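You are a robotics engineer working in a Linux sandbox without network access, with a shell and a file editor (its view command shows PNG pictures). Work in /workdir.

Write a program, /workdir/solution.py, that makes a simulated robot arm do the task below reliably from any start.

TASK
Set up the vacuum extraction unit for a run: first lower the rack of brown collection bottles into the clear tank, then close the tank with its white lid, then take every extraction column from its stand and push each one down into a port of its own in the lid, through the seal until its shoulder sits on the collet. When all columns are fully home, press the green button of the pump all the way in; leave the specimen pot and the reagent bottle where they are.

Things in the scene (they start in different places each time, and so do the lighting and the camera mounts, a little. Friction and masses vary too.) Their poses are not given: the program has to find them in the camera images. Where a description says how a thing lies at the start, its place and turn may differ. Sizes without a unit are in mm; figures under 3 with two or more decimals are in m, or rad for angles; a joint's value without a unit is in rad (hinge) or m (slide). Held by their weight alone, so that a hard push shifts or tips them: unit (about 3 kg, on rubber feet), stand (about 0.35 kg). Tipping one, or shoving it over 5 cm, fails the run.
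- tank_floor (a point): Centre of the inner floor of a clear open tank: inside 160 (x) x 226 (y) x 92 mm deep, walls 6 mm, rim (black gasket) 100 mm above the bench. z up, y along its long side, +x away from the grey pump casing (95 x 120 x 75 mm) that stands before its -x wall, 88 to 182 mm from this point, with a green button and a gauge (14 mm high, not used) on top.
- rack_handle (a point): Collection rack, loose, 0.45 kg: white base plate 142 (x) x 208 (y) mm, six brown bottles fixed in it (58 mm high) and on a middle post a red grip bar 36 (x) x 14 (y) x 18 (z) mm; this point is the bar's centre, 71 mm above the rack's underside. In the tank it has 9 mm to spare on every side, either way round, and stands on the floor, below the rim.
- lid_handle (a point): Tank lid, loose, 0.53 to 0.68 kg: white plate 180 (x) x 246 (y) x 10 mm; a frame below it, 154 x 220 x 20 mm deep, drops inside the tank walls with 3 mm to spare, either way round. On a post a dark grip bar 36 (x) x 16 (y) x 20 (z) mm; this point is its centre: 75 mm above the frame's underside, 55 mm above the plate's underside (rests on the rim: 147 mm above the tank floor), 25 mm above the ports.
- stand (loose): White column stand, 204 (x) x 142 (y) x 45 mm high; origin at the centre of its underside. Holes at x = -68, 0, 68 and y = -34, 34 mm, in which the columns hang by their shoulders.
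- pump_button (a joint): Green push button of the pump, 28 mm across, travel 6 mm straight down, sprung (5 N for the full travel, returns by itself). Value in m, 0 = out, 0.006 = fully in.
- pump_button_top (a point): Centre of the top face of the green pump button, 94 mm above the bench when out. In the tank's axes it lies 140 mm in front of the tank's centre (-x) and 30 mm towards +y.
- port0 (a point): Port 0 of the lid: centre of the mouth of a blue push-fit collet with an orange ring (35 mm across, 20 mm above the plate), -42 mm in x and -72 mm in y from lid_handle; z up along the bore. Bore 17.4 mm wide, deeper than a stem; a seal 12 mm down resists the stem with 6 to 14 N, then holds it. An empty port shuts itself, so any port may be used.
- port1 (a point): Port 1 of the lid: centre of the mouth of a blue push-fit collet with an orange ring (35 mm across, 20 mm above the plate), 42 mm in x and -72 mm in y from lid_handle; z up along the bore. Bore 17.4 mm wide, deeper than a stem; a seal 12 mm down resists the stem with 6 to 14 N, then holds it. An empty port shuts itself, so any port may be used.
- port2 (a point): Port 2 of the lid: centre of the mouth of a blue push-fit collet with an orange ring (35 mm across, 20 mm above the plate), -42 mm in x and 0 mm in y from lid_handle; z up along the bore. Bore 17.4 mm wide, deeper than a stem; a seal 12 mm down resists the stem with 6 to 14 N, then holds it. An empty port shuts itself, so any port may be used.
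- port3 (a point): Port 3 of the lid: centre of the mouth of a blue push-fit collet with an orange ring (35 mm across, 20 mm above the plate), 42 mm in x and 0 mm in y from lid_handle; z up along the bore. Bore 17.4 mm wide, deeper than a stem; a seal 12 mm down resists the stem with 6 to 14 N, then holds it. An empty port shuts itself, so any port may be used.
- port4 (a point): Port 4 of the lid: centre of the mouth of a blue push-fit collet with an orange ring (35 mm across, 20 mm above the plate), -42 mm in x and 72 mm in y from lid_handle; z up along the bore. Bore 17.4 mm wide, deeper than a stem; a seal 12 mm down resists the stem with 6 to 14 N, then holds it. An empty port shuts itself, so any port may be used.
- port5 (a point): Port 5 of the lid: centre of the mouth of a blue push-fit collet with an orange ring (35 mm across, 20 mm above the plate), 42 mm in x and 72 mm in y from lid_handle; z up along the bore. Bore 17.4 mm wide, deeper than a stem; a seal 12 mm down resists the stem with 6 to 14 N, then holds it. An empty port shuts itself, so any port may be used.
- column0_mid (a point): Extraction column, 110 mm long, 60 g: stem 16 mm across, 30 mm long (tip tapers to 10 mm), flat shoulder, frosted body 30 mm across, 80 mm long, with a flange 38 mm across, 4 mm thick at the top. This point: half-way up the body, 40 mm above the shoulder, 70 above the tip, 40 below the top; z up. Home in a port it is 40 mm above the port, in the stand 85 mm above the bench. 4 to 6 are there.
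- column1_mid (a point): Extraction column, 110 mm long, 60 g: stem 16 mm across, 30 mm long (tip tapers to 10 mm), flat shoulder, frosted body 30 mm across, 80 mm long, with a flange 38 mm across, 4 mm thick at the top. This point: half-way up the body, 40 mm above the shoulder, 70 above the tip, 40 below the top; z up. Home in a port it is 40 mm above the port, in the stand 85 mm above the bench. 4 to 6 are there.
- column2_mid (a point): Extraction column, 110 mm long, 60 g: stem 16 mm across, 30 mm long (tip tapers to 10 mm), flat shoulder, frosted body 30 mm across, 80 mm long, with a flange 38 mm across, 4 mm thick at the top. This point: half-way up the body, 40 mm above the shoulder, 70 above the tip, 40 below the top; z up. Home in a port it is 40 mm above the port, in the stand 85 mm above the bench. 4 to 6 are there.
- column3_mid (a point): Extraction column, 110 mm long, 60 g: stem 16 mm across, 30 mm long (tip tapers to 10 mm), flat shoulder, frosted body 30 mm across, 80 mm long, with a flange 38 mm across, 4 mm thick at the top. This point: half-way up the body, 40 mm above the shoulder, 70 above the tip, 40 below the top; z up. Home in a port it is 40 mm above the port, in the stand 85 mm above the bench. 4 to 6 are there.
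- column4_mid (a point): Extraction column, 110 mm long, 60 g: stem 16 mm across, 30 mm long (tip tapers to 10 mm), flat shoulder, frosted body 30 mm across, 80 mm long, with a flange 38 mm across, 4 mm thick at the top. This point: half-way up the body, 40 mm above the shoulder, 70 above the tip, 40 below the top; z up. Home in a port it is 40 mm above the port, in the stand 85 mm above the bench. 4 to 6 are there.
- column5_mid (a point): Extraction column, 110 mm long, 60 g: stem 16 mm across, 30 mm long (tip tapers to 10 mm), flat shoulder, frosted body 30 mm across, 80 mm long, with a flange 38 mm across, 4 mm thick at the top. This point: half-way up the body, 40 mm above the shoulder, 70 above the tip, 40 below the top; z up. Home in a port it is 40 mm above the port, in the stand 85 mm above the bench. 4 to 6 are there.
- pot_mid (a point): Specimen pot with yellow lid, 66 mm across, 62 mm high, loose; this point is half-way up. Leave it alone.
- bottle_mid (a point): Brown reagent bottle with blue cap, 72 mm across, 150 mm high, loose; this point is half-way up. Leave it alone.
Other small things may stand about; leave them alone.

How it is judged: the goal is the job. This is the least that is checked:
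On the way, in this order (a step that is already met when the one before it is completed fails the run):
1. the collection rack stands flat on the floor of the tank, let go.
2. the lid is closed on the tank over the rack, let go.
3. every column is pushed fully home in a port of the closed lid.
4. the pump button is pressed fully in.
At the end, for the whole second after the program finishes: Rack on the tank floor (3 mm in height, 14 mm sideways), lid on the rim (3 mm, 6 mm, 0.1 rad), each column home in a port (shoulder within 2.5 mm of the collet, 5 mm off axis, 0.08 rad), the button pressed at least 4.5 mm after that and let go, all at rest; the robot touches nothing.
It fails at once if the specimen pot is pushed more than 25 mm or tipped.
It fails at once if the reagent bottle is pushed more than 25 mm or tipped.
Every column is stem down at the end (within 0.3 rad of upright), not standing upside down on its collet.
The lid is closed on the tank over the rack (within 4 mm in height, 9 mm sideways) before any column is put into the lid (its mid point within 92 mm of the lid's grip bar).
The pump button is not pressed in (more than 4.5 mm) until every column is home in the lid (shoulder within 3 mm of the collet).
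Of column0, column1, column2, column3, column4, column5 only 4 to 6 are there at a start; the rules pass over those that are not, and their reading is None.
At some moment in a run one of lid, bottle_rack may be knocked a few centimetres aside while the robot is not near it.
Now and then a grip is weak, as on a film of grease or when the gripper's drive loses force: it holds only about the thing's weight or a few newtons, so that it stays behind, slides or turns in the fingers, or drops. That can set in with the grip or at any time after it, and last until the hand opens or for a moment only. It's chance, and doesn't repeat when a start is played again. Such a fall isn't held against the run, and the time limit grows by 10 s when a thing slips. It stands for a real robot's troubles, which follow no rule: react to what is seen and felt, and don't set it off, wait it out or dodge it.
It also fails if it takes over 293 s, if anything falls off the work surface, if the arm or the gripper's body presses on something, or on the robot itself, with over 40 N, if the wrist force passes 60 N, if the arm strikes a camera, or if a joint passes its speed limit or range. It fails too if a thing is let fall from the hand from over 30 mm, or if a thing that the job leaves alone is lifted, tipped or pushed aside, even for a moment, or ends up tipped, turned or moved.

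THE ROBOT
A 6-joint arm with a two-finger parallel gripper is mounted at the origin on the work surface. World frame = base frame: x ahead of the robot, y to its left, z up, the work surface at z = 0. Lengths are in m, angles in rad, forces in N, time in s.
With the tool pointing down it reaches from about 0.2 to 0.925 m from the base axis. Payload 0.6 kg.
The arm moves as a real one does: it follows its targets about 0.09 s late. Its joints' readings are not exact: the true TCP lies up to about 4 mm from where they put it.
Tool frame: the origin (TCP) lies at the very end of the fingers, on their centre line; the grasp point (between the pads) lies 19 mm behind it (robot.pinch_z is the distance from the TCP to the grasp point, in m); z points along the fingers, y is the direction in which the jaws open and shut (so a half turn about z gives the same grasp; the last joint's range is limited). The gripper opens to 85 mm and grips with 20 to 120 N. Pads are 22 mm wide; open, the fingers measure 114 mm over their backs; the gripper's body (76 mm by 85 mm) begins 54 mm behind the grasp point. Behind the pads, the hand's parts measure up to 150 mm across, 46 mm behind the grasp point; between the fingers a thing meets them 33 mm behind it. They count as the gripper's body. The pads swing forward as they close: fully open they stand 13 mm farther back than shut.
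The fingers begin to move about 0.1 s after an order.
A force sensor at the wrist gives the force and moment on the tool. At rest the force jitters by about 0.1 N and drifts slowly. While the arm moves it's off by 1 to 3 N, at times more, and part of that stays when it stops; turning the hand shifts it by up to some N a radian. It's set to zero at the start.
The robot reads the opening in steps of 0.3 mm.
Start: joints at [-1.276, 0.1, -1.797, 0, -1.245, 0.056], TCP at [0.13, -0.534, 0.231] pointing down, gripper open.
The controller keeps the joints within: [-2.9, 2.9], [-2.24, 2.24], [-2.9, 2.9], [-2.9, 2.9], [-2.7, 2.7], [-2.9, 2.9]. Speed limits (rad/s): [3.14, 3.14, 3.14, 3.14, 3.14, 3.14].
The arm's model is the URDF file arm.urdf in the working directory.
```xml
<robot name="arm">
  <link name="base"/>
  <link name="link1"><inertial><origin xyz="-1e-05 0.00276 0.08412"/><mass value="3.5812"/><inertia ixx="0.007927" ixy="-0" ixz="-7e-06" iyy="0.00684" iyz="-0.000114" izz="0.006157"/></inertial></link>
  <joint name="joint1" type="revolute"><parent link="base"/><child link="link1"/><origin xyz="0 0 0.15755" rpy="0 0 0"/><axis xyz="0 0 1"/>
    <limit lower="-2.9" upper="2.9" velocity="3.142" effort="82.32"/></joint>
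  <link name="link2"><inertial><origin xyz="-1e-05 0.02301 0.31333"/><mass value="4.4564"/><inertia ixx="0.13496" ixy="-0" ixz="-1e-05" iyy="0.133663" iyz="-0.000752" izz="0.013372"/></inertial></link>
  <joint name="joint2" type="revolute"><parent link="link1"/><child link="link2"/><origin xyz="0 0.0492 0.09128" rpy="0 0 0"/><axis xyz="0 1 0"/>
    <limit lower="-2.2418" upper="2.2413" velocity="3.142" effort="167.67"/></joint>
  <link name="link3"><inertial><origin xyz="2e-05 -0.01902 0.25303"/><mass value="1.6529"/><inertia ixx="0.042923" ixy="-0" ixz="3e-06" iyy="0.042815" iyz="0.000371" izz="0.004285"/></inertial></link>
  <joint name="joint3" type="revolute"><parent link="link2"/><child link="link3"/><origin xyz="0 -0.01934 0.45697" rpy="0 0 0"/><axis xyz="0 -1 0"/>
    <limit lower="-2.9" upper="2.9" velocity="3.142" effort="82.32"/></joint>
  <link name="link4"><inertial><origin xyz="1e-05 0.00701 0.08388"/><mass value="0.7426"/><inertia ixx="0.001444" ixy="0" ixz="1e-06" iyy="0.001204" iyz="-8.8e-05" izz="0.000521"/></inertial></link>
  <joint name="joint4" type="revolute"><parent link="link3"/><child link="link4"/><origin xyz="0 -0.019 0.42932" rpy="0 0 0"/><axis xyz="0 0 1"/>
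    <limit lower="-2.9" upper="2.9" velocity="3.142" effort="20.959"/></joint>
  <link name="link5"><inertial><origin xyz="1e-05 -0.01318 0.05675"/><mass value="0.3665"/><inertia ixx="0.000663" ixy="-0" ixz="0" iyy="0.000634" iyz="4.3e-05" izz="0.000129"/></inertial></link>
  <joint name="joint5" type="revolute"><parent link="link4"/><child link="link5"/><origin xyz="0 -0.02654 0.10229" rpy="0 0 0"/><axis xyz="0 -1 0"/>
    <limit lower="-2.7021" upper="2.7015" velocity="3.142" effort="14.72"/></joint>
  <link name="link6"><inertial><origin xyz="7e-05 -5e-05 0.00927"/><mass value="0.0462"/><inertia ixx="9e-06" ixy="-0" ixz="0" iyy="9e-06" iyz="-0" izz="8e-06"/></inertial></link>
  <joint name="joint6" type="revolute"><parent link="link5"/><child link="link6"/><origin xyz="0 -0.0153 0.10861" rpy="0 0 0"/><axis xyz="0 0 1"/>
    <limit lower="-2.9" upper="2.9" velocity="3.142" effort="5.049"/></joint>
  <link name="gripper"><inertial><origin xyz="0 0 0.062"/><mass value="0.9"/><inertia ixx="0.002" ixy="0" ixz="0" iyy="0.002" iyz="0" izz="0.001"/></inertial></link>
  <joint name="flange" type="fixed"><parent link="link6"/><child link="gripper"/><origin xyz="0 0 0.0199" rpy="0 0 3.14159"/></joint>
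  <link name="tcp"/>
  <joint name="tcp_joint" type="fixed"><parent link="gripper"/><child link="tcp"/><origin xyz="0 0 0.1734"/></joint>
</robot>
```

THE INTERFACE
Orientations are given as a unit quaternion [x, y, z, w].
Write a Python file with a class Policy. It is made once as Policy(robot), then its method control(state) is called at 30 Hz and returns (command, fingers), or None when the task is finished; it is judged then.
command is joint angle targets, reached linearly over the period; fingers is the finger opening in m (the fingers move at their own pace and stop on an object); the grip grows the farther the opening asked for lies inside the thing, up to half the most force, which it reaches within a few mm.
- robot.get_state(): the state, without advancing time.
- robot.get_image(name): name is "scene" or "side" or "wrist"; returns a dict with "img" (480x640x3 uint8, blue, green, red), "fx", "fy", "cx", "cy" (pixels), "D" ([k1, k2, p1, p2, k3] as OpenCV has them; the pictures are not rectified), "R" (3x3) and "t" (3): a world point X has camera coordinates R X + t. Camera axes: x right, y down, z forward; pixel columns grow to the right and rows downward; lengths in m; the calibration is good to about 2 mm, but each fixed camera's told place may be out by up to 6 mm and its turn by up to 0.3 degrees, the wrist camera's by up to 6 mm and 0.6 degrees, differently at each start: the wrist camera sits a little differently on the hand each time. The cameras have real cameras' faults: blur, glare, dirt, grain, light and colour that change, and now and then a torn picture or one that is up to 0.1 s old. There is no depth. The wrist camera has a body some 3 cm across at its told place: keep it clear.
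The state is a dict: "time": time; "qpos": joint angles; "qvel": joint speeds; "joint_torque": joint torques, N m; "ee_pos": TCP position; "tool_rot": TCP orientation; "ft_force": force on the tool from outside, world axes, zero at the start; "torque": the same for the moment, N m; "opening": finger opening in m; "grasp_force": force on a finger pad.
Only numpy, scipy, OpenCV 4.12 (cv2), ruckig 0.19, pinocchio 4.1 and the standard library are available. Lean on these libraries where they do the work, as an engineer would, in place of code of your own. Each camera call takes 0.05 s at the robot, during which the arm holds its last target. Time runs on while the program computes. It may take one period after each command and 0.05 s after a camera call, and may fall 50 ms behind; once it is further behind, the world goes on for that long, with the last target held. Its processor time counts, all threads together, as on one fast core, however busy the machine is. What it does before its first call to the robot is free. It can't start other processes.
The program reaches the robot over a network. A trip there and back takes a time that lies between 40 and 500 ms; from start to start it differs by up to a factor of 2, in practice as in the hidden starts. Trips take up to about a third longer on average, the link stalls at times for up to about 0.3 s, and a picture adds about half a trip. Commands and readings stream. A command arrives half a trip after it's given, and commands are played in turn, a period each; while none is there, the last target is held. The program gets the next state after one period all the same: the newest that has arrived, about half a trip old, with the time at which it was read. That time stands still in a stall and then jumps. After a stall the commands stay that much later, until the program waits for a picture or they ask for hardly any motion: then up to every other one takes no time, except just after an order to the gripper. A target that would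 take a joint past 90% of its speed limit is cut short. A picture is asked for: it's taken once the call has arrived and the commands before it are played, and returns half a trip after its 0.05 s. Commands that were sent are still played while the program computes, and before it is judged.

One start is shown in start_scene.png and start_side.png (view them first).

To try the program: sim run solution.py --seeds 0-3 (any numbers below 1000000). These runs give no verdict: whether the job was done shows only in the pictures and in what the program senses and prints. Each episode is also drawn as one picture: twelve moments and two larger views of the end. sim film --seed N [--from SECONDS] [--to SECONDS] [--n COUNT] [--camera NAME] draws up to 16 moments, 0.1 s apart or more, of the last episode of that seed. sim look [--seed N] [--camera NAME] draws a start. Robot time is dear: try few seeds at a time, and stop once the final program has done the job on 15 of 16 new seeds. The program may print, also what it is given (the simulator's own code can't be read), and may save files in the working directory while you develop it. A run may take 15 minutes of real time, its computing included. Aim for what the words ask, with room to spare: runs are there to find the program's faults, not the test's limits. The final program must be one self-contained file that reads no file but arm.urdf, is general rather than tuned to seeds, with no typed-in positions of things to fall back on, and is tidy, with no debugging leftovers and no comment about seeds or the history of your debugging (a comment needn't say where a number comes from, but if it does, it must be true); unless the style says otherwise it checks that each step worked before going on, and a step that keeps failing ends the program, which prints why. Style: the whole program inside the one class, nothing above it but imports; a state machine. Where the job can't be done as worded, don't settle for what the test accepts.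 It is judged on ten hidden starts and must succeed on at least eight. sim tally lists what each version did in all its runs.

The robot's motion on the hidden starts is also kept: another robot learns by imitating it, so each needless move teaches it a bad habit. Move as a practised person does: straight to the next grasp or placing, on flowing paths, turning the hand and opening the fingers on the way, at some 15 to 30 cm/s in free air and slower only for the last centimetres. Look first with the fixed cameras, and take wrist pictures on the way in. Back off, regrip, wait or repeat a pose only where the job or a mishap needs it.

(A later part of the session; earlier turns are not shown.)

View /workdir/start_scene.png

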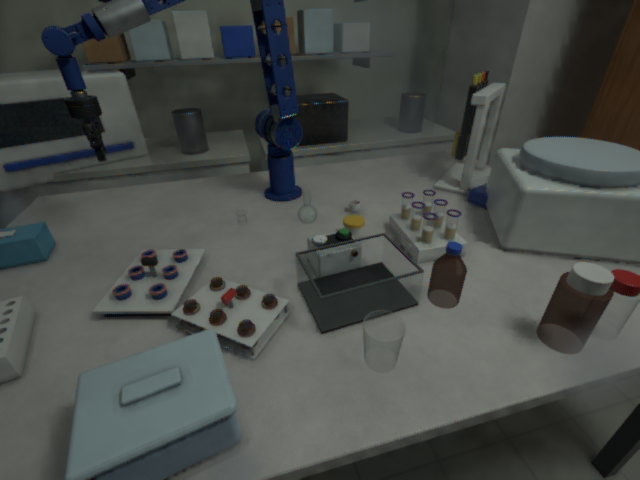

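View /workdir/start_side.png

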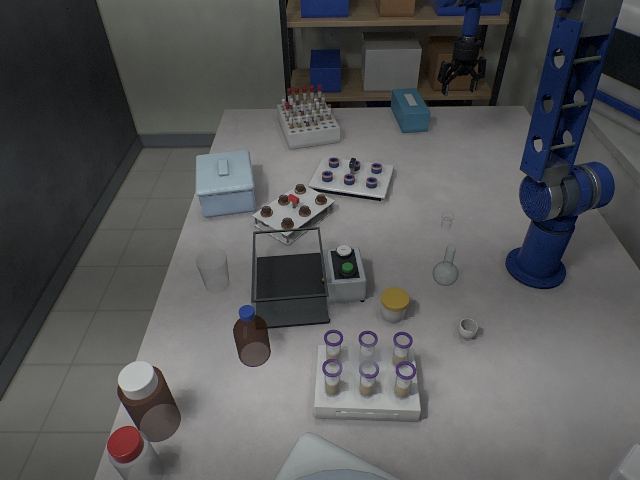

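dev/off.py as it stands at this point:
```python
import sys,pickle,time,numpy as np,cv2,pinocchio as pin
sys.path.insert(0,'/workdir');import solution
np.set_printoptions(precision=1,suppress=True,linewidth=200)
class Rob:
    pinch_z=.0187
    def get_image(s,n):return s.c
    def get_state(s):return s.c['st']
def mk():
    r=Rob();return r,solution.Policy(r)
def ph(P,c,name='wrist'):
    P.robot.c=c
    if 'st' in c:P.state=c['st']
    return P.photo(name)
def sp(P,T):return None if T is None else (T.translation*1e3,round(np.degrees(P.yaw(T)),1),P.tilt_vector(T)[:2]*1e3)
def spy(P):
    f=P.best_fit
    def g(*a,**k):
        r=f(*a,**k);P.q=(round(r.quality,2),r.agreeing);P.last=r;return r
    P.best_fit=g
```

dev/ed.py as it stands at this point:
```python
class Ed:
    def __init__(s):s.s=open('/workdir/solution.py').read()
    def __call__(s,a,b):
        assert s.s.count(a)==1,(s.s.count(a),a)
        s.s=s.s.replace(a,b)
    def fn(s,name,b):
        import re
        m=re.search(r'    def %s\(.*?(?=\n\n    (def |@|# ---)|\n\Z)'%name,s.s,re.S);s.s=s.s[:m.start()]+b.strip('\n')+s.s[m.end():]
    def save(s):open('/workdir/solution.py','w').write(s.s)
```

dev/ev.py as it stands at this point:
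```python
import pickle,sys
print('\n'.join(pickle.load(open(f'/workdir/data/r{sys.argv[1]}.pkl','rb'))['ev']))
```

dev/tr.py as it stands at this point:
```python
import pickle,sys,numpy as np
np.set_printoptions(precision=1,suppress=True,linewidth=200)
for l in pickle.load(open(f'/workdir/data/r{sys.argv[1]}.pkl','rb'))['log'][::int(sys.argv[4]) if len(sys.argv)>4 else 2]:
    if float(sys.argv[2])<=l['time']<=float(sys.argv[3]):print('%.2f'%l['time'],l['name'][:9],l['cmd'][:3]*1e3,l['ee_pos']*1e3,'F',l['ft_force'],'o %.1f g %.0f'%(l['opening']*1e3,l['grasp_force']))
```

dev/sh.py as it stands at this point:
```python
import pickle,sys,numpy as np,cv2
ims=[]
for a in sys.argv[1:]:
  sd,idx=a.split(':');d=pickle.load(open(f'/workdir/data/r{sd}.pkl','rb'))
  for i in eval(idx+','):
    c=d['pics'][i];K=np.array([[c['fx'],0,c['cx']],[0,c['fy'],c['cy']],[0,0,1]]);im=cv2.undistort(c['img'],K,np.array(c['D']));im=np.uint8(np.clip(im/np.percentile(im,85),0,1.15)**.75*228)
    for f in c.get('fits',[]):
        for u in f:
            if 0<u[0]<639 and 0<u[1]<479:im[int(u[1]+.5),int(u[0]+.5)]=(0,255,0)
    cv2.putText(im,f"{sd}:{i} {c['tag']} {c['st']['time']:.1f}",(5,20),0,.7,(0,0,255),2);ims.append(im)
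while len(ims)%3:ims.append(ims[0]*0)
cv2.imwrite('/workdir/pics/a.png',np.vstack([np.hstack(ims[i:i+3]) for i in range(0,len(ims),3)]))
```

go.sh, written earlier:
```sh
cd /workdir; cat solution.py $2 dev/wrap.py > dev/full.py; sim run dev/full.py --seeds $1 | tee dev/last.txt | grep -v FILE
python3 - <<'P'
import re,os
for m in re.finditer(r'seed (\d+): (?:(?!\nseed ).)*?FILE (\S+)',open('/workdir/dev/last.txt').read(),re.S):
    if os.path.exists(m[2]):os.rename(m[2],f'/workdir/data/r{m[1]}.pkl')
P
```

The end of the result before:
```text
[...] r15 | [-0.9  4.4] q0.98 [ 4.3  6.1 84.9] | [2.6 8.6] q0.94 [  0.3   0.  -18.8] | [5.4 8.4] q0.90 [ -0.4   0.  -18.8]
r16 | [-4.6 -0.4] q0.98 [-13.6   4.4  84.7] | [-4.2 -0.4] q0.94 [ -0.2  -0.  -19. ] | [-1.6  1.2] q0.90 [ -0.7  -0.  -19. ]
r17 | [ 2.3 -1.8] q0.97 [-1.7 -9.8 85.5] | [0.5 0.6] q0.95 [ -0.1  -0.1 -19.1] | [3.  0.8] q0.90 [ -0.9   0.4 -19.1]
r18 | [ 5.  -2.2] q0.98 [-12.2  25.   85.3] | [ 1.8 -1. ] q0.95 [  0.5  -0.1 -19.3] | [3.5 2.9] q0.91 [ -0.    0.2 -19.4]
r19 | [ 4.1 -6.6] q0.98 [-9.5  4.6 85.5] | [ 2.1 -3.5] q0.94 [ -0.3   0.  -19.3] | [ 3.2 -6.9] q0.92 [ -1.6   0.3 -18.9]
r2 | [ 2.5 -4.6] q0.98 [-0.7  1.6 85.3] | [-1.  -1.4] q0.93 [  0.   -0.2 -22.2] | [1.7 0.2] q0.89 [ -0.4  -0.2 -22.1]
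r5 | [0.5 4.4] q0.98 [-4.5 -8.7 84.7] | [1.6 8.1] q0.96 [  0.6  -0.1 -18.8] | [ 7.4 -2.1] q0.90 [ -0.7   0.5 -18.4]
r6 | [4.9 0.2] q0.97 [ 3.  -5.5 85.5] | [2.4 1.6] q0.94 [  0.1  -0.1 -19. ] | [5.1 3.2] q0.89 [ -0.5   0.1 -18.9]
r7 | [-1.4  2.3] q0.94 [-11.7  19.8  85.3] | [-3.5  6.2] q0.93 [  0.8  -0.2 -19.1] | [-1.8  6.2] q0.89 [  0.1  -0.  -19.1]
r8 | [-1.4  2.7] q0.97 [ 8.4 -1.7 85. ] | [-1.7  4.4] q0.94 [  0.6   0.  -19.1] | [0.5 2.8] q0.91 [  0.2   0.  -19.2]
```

```bash
cd /workdir && cat > dev/t8.py <<'E'
from off import *
d=pickle.load(open('data/r100.pkl','rb'))['pics'];r,P=mk();spy(P);ims=[]
for i in(2,3):P.calibrate_wrist(ph(P,d[i]))
for i in(7,8,9,10):
    c=d[i];v=ph(P,c);P.target=c['cmd'];T=P.measure_load(v,P.lid,v.hand*pin.SE3(P.POINT_DOWN,np.array([0,0,-.019])));print(i,sp(P,T),P.q,c['cmd'][4:]*1e3)
    im=cv2.resize(np.uint8(np.clip(v.image,0,1.15)**.75*228),None,fx=2,fy=2)
    for u in P.project(v,P.apply(T,P.lid.outline[:,:3])):cv2.circle(im,np.int32(u*2+1).tolist(),1,(0,255,0),-1)
    ims.append(im[300:860,250:1130])
cv2.imwrite('pics/a.png',np.vstack([np.hstack(ims[:2]),np.hstack(ims[2:])]))
E
python3 dev/t8.py
```

View /workdir/pics/a.png

```text
7 (array([597.8,  31.7, 204.4]), np.float64(7.1), array([ 0.1, -1.9])) (np.float64(0.93), 165) [-0.1  0.4]
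8 (array([597.6,  30.5, 175.7]), np.float64(7.0), array([ 3.3, -5.2])) (np.float64(0.94), 165) [  5.1 -30.6]
9 (array([565.7,  26.9, 203.2]), np.float64(7.0), array([  4.7, -32.9])) (np.float64(0.94), 165) [  5.9 -55. ]
10 (array([606.4,  31.4, 155.3]), np.float64(6.9), array([5.6, 0.1])) (np.float64(0.9), 172) [  5.5 -55. ]
```

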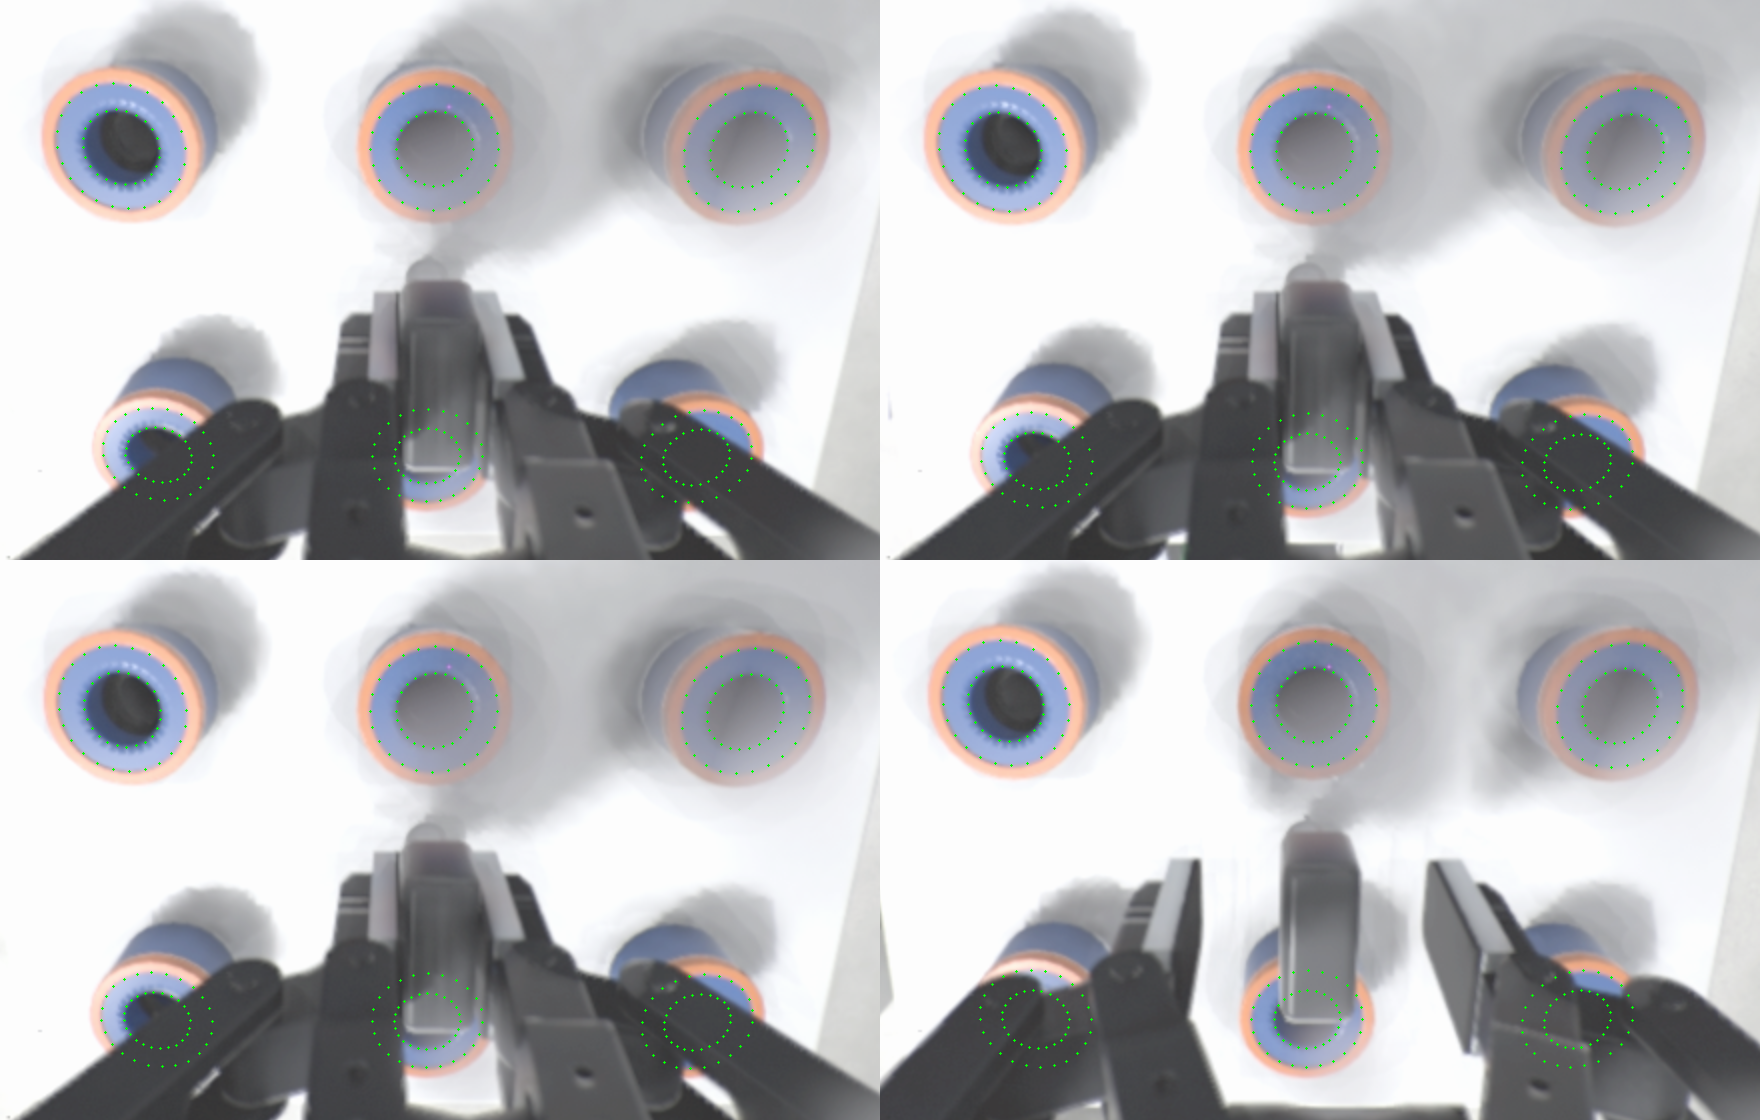

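```bash
cd /workdir && cat > dev/e3.py <<'E'
from ed import *
r=Ed()
r('''        # Stand back a little, so that the fingers hide no column.
        above = self.flat_pose(self.stand.translation, self.stand_yaw())
        hover = self.coordinates_at(above.act(np.array([-0.035, 0, 0.085])), self.stand_yaw())
''','''        # Stand back so that the fingers hide no column; after a miscount, look from another place.
        aside = (0, 0.04, -0.04)[(self.failures["counting the columns"] + self.failures["emptying the stand"]) % 3]
        place = self.flat_pose(self.stand.translation, self.stand_yaw()).act(np.array([-0.035, aside, 0.085]))
        hover = self.coordinates_at(place, self.stand_yaw())
''')
r.save()
E
python3 dev/e3.py; awk 'length>120' solution.py; bash dev/go.sh 110-115
```

```text
seed 110: ran (64.59 s, 0.45 s of it while the program computed)
  peaks (forces smoothed over 0.04 s; joint_speed as a share of its limit): {'wrist_N': 22.16, 'joint_speed': 0.54}
  printed:
    5.3 Trying carrying the rack again: it slipped out of the fingers.
    Done: rack in, lid closed, 4 columns home, button pressed.
seed 111: ran (64.43 s, 0.51 s of it while the program computed)
  peaks (forces smoothed over 0.04 s; joint_speed as a share of its limit): {'wrist_N': 27.8, 'joint_speed': 0.56}
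  printed:
    55.9 Trying column 4 again: it stood proud of its collet.
    Done: rack in, lid closed, 4 columns home, button pressed.
seed 112: ran (79.23 s, 0.41 s of it while the program computed)
  peaks (forces smoothed over 0.04 s; joint_speed as a share of its limit): {'wrist_N': 26.09, 'joint_speed': 0.51}
  printed:
    Done: rack in, lid closed, 6 columns home, button pressed.
seed 113: ran (71.48 s, 0.32 s of it while the program computed)
  peaks (forces smoothed over 0.04 s; joint_speed as a share of its limit): {'wrist_N': 28.14, 'joint_speed': 0.56}
  printed:
    Done: rack in, lid closed, 5 columns home, button pressed.
seed 114: ran (78.28 s, 0.41 s of it while the program computed)
  peaks (forces smoothed over 0.04 s; joint_speed as a share of its limit): {'wrist_N': 25.88, 'joint_speed': 0.54}
  printed:
    15.1 Trying carrying the lid again: it slipped out of the fingers.
    18.0 Trying carrying the lid again: it slipped out of the fingers.
    Done: rack in, lid closed, 5 columns home, button pressed.
seed 115: ran (83.58 s, 0.35 s of it while the program computed)
  peaks (forces smoothed over 0.04 s; joint_speed as a share of its limit): {'wrist_N': 26.12, 'joint_speed': 0.52}
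  printed:
    31.0 Trying column 1 again: it stood proud of its collet.
    Done: rack in, lid closed, 6 columns home, button pressed.
seed 110 drawn, picture: /workdir/pics/film_64_110.png
seed 111 drawn, picture: /workdir/pics/film_64_111.png
seed 112 drawn, picture: /workdir/pics/film_64_112.png
seed 113 drawn, picture: /workdir/pics/film_64_113.png
seed 114 drawn, picture: /workdir/pics/film_64_114.png
seed 115 drawn, picture: /workdir/pics/film_64_115.png
6 run
```

```bash
cd /workdir && python3 dev/ev.py 114 | sed -n 14,60p; python3 dev/ev.py 111 | tail -32;  python3 dev/ev.py 115 | grep -A14 -m1 "> push_column"; python3 -c "
import cv2;print(cv2.imread('pics/film_64_114.png').shape)"
```

View /workdir/pics/film_64_114.png

```text
10.5    pic 5 rim_outline q 0.89 200 [604.8  96.5 100. ] yaw 0.7 tilt [ 0.  -0.1]
10.5    pic 5 rim_outline q 0.89 200 [604.8  96.5  99.9] yaw 0.7 tilt [ 0.1 -0.2]
10.5    pic 5 rim_outline q 0.89 200 [604.8  96.5  99.9] yaw 0.7 tilt [ 0.1 -0.3]
10.5    pic 5 rim_outline q 0.89 200 [604.8  96.5  99.5] yaw 0.7 tilt [ 0.3 -5. ]
10.5    pic 5 rack q 0.84 235 [606.1  97.   78. ] yaw 0.7 tilt [-2.2  0.8]
10.5 > approach_load tcp [605.   96.5 170.4] F [-0.1  0.3 -0.5] open 52.0 g 0
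12.6    pic 6 lid q 0.13 33 [ 564.2 -309.9   89.1] yaw -17.3 tilt [60.3 -8.9]
12.6    pic 6 lid q 0.97 264 [ 542.9 -354.3   74.4] yaw -18.6 tilt [ 0.1 -7.4]
12.6 > reach_load tcp [ 560.4 -303.3  159.9] F [-0.4  0.8 -0.5] open 52.0 g 0
13.9 > grip_load tcp [ 542.  -354.4   58.8] F [-0.3  0.5 -0.7] open 52.0 g 0
14.4 > carry_load tcp [ 542.7 -354.2   55.4] F [-0.5  0.7 -1.8] open 14.8 g 58
15.0 > recover_load tcp [ 543.1 -354.2  119.9] F [-1.  -0.   0.7] open 3.9 g 0
15.1 RETRY carrying the lid it slipped out of the fingers approach_load
15.1 > approach_load tcp [ 543.4 -354.4  131.4] F [-0.7  0.1  1.4] open 3.9 g 0
15.6    pic 7 lid q 0.96 249 [ 544.  -354.    74.5] yaw -18.6 tilt [-1.3 -6.9]
15.6 > reach_load tcp [ 542.9 -354.1  158.7] F [ 0.2  0.2 -0.4] open 52.0 g 0
16.8 > grip_load tcp [ 543.6 -353.8   60. ] F [ 0.4  0.7 -0.8] open 52.0 g 0
17.3 > carry_load tcp [ 543.8 -354.    55.6] F [ 0.5 -1.  -0.9] open 14.8 g 59
18.0 > recover_load tcp [ 545.  -354.5   98.3] F [ 0.4  0.2 -2.4] open 3.9 g 0
18.0 RETRY carrying the lid it slipped out of the fingers approach_load
18.0 > approach_load tcp [ 543.2 -353.3  101.8] F [-0.5  1.1 -3.4] open 3.9 g 0
18.6    pic 8 lid q 0.95 248 [ 544.3 -353.6   74.5] yaw -18.6 tilt [-1.1 -6.8]
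18.6 > reach_load tcp [ 544.1 -353.9  164.5] F [0.1 0.7 0.3] open 32.2 g 0
19.9 > grip_load tcp [ 543.8 -353.5   60. ] F [-0.4  0.8 -1.1] open 52.0 g 0
20.4 > carry_load tcp [ 544.1 -353.6   55.6] F [-0.4  0.2 -1.5] open 14.8 g 58
23.0 > align_load tcp [602.   81.4 185.7] F [ 0.2  1.7 -5.5] open 14.8 g 59
23.2    pic 9 lid q 0.93 160 [604.1  96.7 204.4] yaw 0.7 tilt [ 0.2 -4.4] hand [ -0.2  -0.1 -19. ]
23.2 > lower_load tcp [604.   95.4 185.5] F [ 0.   1.  -5.8] open 14.8 g 59
25.1 > check_load tcp [605.9  96.3 136.1] F [-0.4  0.6 -0.2] open 44.4 g 0 dz 0.5
25.1    pic 10 lid q 0.90 172 [604.8  96.2 155. ] yaw 0.7 tilt [ 3.  -2.8]
25.1 > survey_stand tcp [605.9  96.3 136.1] F [-0.4  0.6 -0.2] open 44.4 g 0
27.4    pic 11 flange_outline q 1.00 80 [537.5 393.4 125.3] yaw 0.0 tilt [ 1.3 -0.1]
27.4    pic 11 flange_outline q 1.00 80 [469.8 398.8 124.4] yaw -0.0 tilt [ 1.  -0.3]
27.4    pic 11 flange_outline q 1.00 80 [543.2 461.  125.5] yaw -0.0 tilt [ 0.2 -0.1]
27.4    pic 11 flange_outline q 1.00 80 [475.5 466.7 124.7] yaw 0.0 tilt [-0.2 -0.4]
27.4    pic 11 flange_outline q 1.00 80 [408.2 472.4 126.1] yaw -0.0 tilt [ 0.6 -0.4]
27.4 > grip_column tcp [449.1 400.3 209.5] F [-0.9  1.6 -1. ] open 52.0 g 0 dz 73.9
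29.7 > carry_column tcp [537.3 393.3  81.1] F [-0.2  0.6  0.4] open 32.9 g 28
32.5 > align_column tcp [563.4  23.1 230.5] F [ 0.1 -0.2 -1.3] open 32.6 g 25
32.7    pic 12 held_outline q 0.78 79 [562.9  23.8 253.2] yaw 40.7 tilt [7.8 4.2] hand [ -0.1   0.1 -42.3]
32.7    pic 12 lid q 0.98 224 [606.3  96.  155.5] yaw 0.7 tilt [ 1.5 -0.3] hand [ 80.2 -26.2  55.2]
32.7 > push_column tcp [562.5  23.6 214.3] F [-0.6  0.7 -1.7] open 32.6 g 25
35.5 > grip_column tcp [565.5  23.1 165.9] F [-0.8  0.7 -0.3] open 40.8 g 0 dz -2.3
39.1 > carry_column tcp [469.7 398.6  81.1] F [-0.9  0.3  0.3] open 32.6 g 27
41.9 > align_column tcp [647.8  96.  220. ] F [-0.6  0.2 -1. ] open 32.6 g 25
42.0    pic 13 held_outline q 0.79 80 [647.1  95.9 253.9] yaw 40.7 tilt [ 5.2 -1.6] hand [ -0.8   0.  -42.4]
42.0    pic 13 lid q 1.00 151 [605.1  97.4 155. ] yaw 0.7 tilt [-0.1 -1.5] hand [-31.4 -28.5  56.6]
21.4 > grip_column tcp [363.5 237.7 210.1] F [-1.   0.5  0.3] open 52.0 g 0 dz 74.8
23.6 > carry_column tcp [454.4 235.2  81.7] F [-0.2  0.4  1.8] open 32.9 g 27
26.2 > align_column tcp [639.1  -6.5 219.5] F [-0.7 -0.6 -0.1] open 32.6 g 25
26.4    pic 10 held_outline q 0.65 66 [638.9  -6.5 253.9] yaw 43.6 tilt [ 4.5 -2.3] hand [ -0.3  -0.1 -42.5]
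26.4    pic 10 lid q 1.00 157 [598.3  -7.7 154.9] yaw 3.6 tilt [ 0.9 -0.7] hand [-30.4 -27.   56.7]
26.4 > push_column tcp [638.7  -6.3 211.6] F [-0.4  0.2 -1.1] open 32.6 g 25
28.9 > grip_column tcp [640.1  -5.2 165.4] F [0.  0.3 0.7] open 40.8 g 0 dz -2.0
32.4 > carry_column tcp [386.4 233.7  81.8] F [-0.6 -0.1  2.6] open 33.2 g 25
34.9 > align_column tcp [556.1 -10.8 224. ] F [-0.3  0.4 -0.5] open 32.6 g 25
35.1    pic 11 held_outline q 0.75 76 [555.  -11.1 253.6] yaw 43.5 tilt [ 1.7 -4.2] hand [ -1.    0.  -42.3]
35.1    pic 11 lid q 0.99 181 [598.4  -8.8 155.3] yaw 3.6 tilt [ 2.1 -0.6] hand [32.2 28.4 55.9]
35.1 > push_column tcp [555.2 -10.5 211.7] F [-0.5  0.  -0.6] open 32.6 g 25
37.6 > grip_column tcp [556.7 -11.1 165.6] F [-0.7 -0.3 -0.4] open 42.1 g 0 dz -2.4
41.1 > carry_column tcp [453.4 303.   81.9] F [-0.6 -0.2  0.6] open 32.6 g 26
43.6 > align_column tcp [635.1  65.2 218.2] F [-0.6 -0.5 -1.4] open 32.6 g 25
43.8    pic 12 held_outline q 0.60 61 [634.3  64.6 253.6] yaw 43.5 tilt [18.8 -1.5] hand [ -1.4   0.1 -42. ]
43.8    pic 12 lid q 1.00 48 [597.3  -7.4 155.2] yaw 3.6 tilt [-0.4 -0.5] hand [-77.6  26.9  56.5]
43.8 > push_column tcp [634.9  65.5 211.6] F [-0.2 -0.3 -0.8] open 32.6 g 25
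46.4 > grip_column tcp [635.   67.3 165.1] F [-0.4 -0.4  0. ] open 44.4 g 0 dz -3.0
50.2 > carry_column tcp [317.4 300.6  82. ] F [0.4 0.1 2.6] open 32.9 g 27
52.9 > align_column tcp [551.3  61.5 233.1] F [ 0.5 -0.8  0.1] open 33.6 g 9
53.0    pic 13 held_outline q 0.74 75 [548.5  60.3 254.4] yaw 43.5 tilt [ 4.4 -4.6] hand [ -2.3  -0.1 -42.6]
53.0    pic 13 lid q 1.00 34 [597.4  -8.6 155.2] yaw 3.6 tilt [0.3 0.2] hand [-14.1  83.7  56.5]
53.0 > push_column tcp [550.1  61.5 217.2] F [-0.6  0.1 -1.1] open 33.6 g 9
54.7 > check_column tcp [551.6  61.7 178. ] F [-0.3 -0.2 -0. ] open 52.0 g 0 dz 10.5
54.8    pic 14 flange q 0.48 32 [559.   58.6 220.9] yaw 43.6 tilt [ 0.7 -0.5] ABOVE 10.7
55.9 RETRY column 4 it stood proud of its collet push_column
55.9 > push_column tcp [558.5  59.1 177.2] F [-2.7  2.4  2.2] open 32.6 g 25
58.0 > approach_button tcp [550.1  60.5 163.8] F [-0.9 -0.1  0. ] open 45.7 g 0 dz -2.7
60.4    pic 16 button_outline q 1.00 40 [455.4  10.8  93.7] yaw 0.0 tilt [-0.2 -0. ]
60.4 > press_button tcp [455.6  12.9 163.8] F [-0.3 -0.1 -0.1] open 0.0 g 0
63.0 > done tcp [455.3  10.7 141.8] F [-0.8 -0.3  0.4] open 0.0 g 0
27.7 > push_column tcp [636.8  25.6 211.5] F [ 0.2 -0.6 -1.4] open 32.9 g 19
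29.8 > check_column tcp [639.4  26.9 174.1] F [ 0.5  0.4 -0.8] open 52.0 g 0 dz 6.2
29.9    pic 11 flange q 0.79 52 [648.2  24.1 220.2] yaw 30.2 tilt [4.4 2.4] ABOVE 9.8
31.0 RETRY column 1 it stood proud of its collet push_column
31.0 > push_column tcp [647.5  25.  175.7] F [-2.1  2.8 -1.6] open 32.6 g 41
32.8 > check_column tcp [639.8  26.8 166.9] F [ 0.5 -1.7 -4.7] open 41.8 g 2 dz 0.3
32.9    pic 12 flange q 0.47 31 [638.   34.6 210.1] yaw 30.2 tilt [0.9 3.9] ABOVE -0.2
32.9 > grip_column tcp [639.1  26.8 165.7] F [ 0.9 -1.6 -4.4] open 52.0 g 2 dz -1.0
36.7 > carry_column tcp [537.5 328.6  81.1] F [ 0.4 -0.1 -0.6] open 32.6 g 25
39.2 > align_column tcp [557.   40.2 227.2] F [-0.2  0.4 -0.8] open 32.6 g 25
39.4    pic 13 held_outline q 0.70 71 [555.4  40.  254. ] yaw 30.2 tilt [ 3.8 -5.4] hand [ -1.4   0.2 -42.5]
39.4    pic 13 lid q 0.98 181 [608.6 106.4 155.9] yaw -9.9 tilt [ 3.  -0.1] hand [ 78.2 -30.3  55.4]
39.4 > push_column tcp [556.1  40.6 213.6] F [ 0.3  0.5 -1.4] open 32.6 g 25
42.0 > grip_column tcp [555.6  43.3 165.3] F [ 0.2 -0.2 -0.2] open 43.4 g 0 dz -3.0
45.3 > carry_column tcp [469.8 321.8  80.9] F [ 0.4 -0.5  1.6] open 33.2 g 25
(1125, 1200, 3)
```

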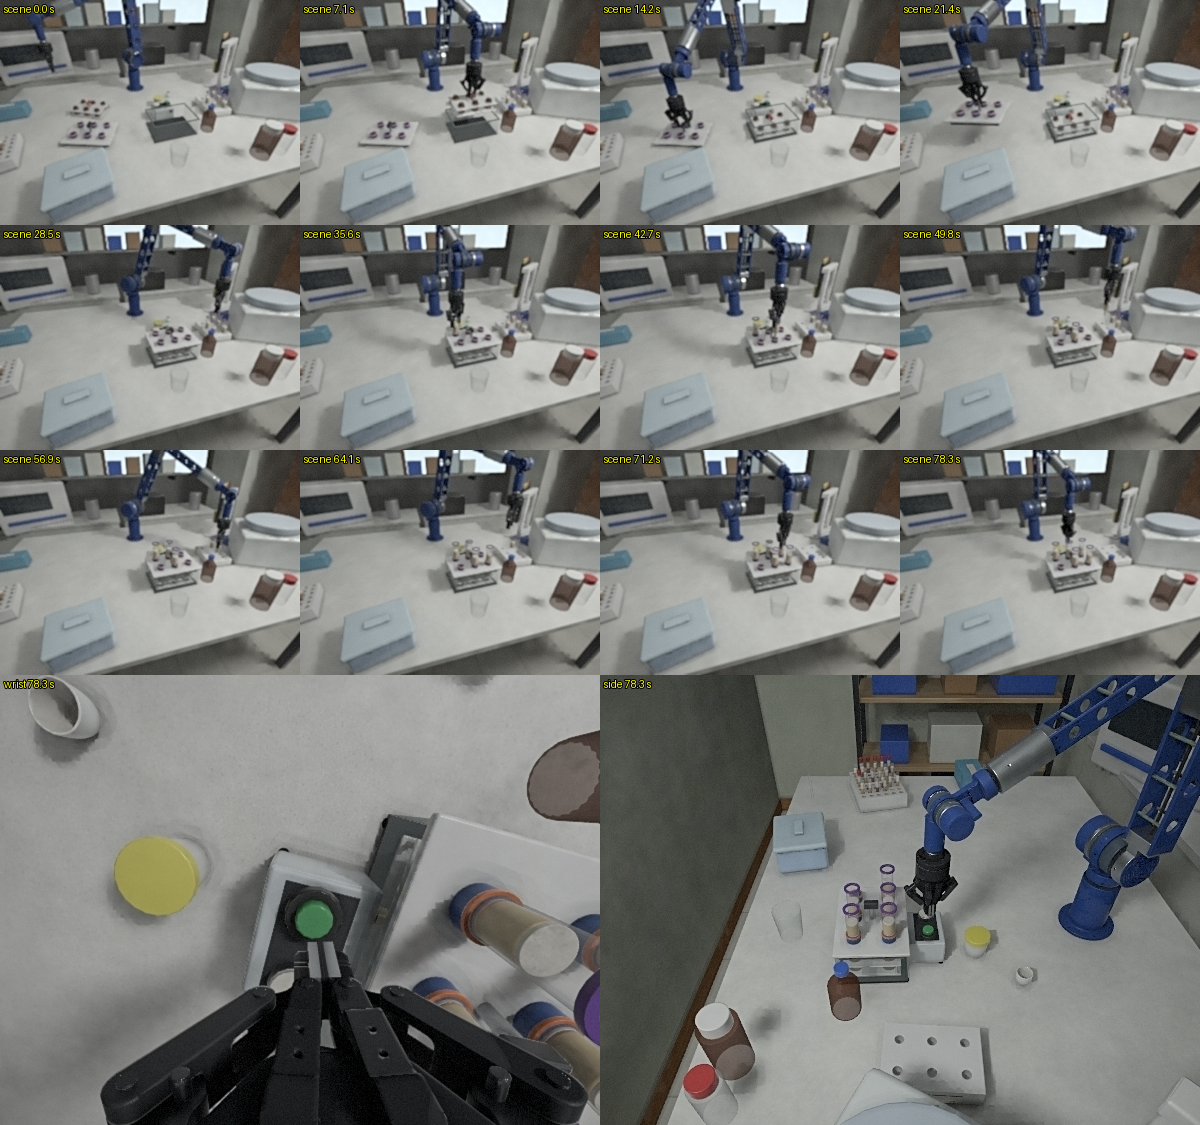

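```bash
cd /workdir && python3 dev/tr.py 115 27.5 34 3; python3 dev/sh.py 115:10,11,12,13 111:13,14,15,16 115:-1
```

View /workdir/pics/a.png

```text
27.54 align_col [637.7  25.5 211.8] [637.5  25.2 222.3] F [ 0.1 -1.6 -0.1] o 32.9 g 19
27.64 align_col [637.7  25.5 211.8] [636.9  25.5 212.9] F [ 0.4 -0.5 -1.5] o 32.9 g 19
27.95 push_colu [638.5  25.9 210.8] [637.4  25.7 211. ] F [ 0.4 -0.2 -0.7] o 32.9 g 19
28.05 push_colu [640.2  26.9 206.4] [637.5  25.7 211.2] F [ 0.  -0.2 -0.8] o 32.9 g 19
28.15 push_colu [640.3  26.9 201.4] [637.9  25.8 211.5] F [-0.3  0.1 -0.3] o 32.9 g 19
28.25 push_colu [640.3  26.9 196.4] [639.9  26.5 209.7] F [ 0.3  0.  -0.4] o 32.9 g 19
28.35 push_colu [640.3  26.9 191.4] [641.2  26.9 204.8] F [ 0.2 -0.1 -0.5] o 32.9 g 19
28.44 push_colu [640.3  26.9 186.6] [640.9  26.9 199.6] F [ 0.4  0.3 -0.6] o 32.9 g 19
28.55 push_colu [640.3  26.9 183.2] [640.5  26.9 193.7] F [ 0.5 -0.1 -0.9] o 32.9 g 19
28.64 push_colu [640.3  26.9 181.3] [640.4  26.9 189.1] F [ 1.1 -0.6 -0.9] o 32.9 g 19
28.75 push_colu [640.3  26.9 178.8] [640.3  26.9 184.3] F [ 0.8  0.1 -0.6] o 32.9 g 19
28.84 push_colu [640.3  26.9 176.3] [640.3  26.9 182.2] F [ 0.2 -0.1  0.1] o 32.9 g 19
28.94 push_colu [640.3  26.9 173.8] [640.8  26.9 180.7] F [ 0.4 -0.   1.5] o 32.9 g 19
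29.05 push_colu [640.3  26.9 171.3] [640.9  26.9 178.2] F [1.  0.  1.8] o 32.9 g 19
29.15 push_colu [640.3  26.9 168.8] [640.7  26.9 175.4] F [0.6 0.1 1.8] o 32.9 g 19
29.25 push_colu [640.3  26.9 167.9] [640.4  26.9 172.5] F [ 0.3 -0.1  1.7] o 32.6 g 11
29.34 push_colu [640.3  26.9 168. ] [640.5  26.9 170.3] F [ 0.6 -0.3  2.3] o 32.2 g 2
29.45 push_colu [640.3  26.9 170.3] [640.1  26.9 167.8] F [ 0.6 -0.7 -0.5] o 32.6 g 1
29.55 push_colu [640.3  26.9 176.7] [639.8  26.9 167.2] F [ 0.6 -0.3  0.1] o 46.7 g 0
29.65 push_colu [640.3  26.9 182. ] [639.6  26.9 167.4] F [ 0.7 -0.4 -0.7] o 52.0 g 0
29.75 push_colu [640.3  26.9 182.9] [639.2  26.9 171.7] F [ 0.2  1.3 -0.7] o 52.0 g 0
29.84 check_col [640.3  26.9 182.9] [640.   26.9 178.6] F [ 0.7  0.3 -0.4] o 52.0 g 0
30.15 check_col [640.6  26.8 182.8] [640.6  27.  183.4] F [ 0.5 -0.4 -0. ] o 52.0 g 0
30.27 check_col [643.2  25.9 180.5] [640.6  27.  183.4] F [ 0.5 -0.5 -0.2] o 52.0 g 0
30.36 check_col [647.   24.5 177.4] [640.6  27.  183.4] F [ 0.6 -0.5 -0.1] o 52.0 g 0
30.47 check_col [648.2  24.1 176.5] [641.3  26.9 182.2] F [0.3 0.5 0.2] o 52.0 g 0
30.56 check_col [648.2  24.1 176.5] [644.5  26.  179.6] F [ 0.7 -0.9  0.5] o 52.0 g 0
30.68 check_col [648.2  24.1 176.5] [647.6  24.7 176.3] F [ 0.7 -0.4 -0.1] o 52.0 g 0
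30.77 check_col [648.2  24.1 176.5] [647.9  24.3 175.8] F [ 0.6 -0.3 -0.1] o 52.0 g 0
30.86 check_col [648.2  24.1 176.5] [648.   24.2 175.9] F [ 0.6 -0.6 -0. ] o 40.1 g 0
30.98 push_colu [648.2  24.1 176.5] [647.5  25.  175.7] F [-2.1  2.8 -1.6] o 32.6 g 41
31.07 push_colu [646.1  24.8 176.5] [647.5  25.  175.7] F [-1.9  3.2 -1.3] o 32.6 g 40
31.18 push_colu [641.8  26.2 176.5] [647.5  25.  175.7] F [-1.9  3.3 -1.3] o 32.6 g 40
31.27 push_colu [640.   26.8 176. ] [647.   25.1 175.7] F [-0.   2.2 -2.1] o 32.6 g 39
31.35 push_colu [640.   26.8 173.7] [645.4  24.8 175.9] F [ 1.2  0.5 -2.7] o 32.6 g 28
31.47 push_colu [640.   26.8 171.2] [640.8  25.2 176.4] F [ 0.3 -1.5 -1.8] o 32.2 g 31
31.57 push_colu [640.   26.8 168.7] [640.5  25.6 176.1] F [ 0.7 -1.7  0.8] o 32.2 g 31
31.67 push_colu [640.   26.8 166.2] [641.3  25.7 175.1] F [ 0.1 -0.8  4.1] o 32.2 g 30
31.77 push_colu [640.   26.8 163.7] [641.8  26.2 173.1] F [ 0.3 -1.   5.8] o 32.2 g 30
31.87 push_colu [640.   26.8 161.2] [641.7  26.4 170.6] F [ 0.1 -1.3  5.8] o 32.2 g 30
31.98 push_colu [640.   26.8 159.6] [641.7  26.4 168.1] F [-1.  -1.7 10.7] o 32.2 g 29
32.08 push_colu [640.   26.8 159. ] [642.6  26.4 167.7] F [-2.5 -1.2 16.8] o 32.2 g 28
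32.17 push_colu [640.   26.8 161.1] [643.6  26.6 167.5] F [-2.9 -0.8 21.1] o 32.2 g 28
32.27 push_colu [640.   26.8 165.5] [644.2  26.7 167.5] F [-3.3 -0.7 22. ] o 32.2 g 28
32.38 push_colu [640.   26.8 167.2] [644.1  26.8 167.5] F [-2.5 -1.  21. ] o 32.2 g 28
32.48 push_colu [640.   26.8 167.2] [642.5  26.6 167.9] F [-1.2 -2.1  9.2] o 32.2 g 29
32.57 push_colu [640.   26.8 167.2] [641.2  26.5 168.1] F [ 0.3 -2.5  4.2] o 32.2 g 30
32.66 push_colu [640.   26.8 167.2] [640.8  26.4 168.2] F [ 0.3 -2.7  4.1] o 32.2 g 30
32.75 check_col [640.   26.8 167.2] [639.8  26.8 166.9] F [ 0.5 -1.7 -4.7] o 41.8 g 2
32.87 check_col [640.   26.8 167.2] [639.1  26.8 165.7] F [ 1.  -1.8 -4.7] o 52.0 g 2
33.19 grip_colu [640.   26.8 168.2] [639.5  26.8 166.2] F [ 1.  -1.6 -4.1] o 52.0 g 2
33.28 grip_colu [640.   26.8 175.1] [639.7  26.8 166.5] F [ 0.8 -1.  -3.7] o 52.0 g 2
33.41 grip_colu [640.   26.8 189.7] [639.8  26.8 167.1] F [ 0.9 -1.5 -4.7] o 52.0 g 2
33.49 grip_colu [640.   26.8 207.1] [639.3  26.8 169.8] F [ 1.1 -1.3 -5.9] o 52.0 g 2
33.61 grip_colu [639.8  27.6 221.3] [639.1  26.8 183. ] F [ 1.1 -1.2 -5.3] o 52.0 g 2
33.70 grip_colu [637.7  33.6 227.6] [640.   26.9 198.8] F [ 1.2 -0.8 -5.1] o 52.0 g 2
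33.81 grip_colu [632.9  47.9 228.3] [640.4  27.2 216.9] F [ 1.   0.9 -3.5] o 52.0 g 3
33.91 grip_colu [625.2  70.5 228.3] [639.5  30.6 227. ] F [ 0.6 -1.6 -4.3] o 52.0 g 2
```

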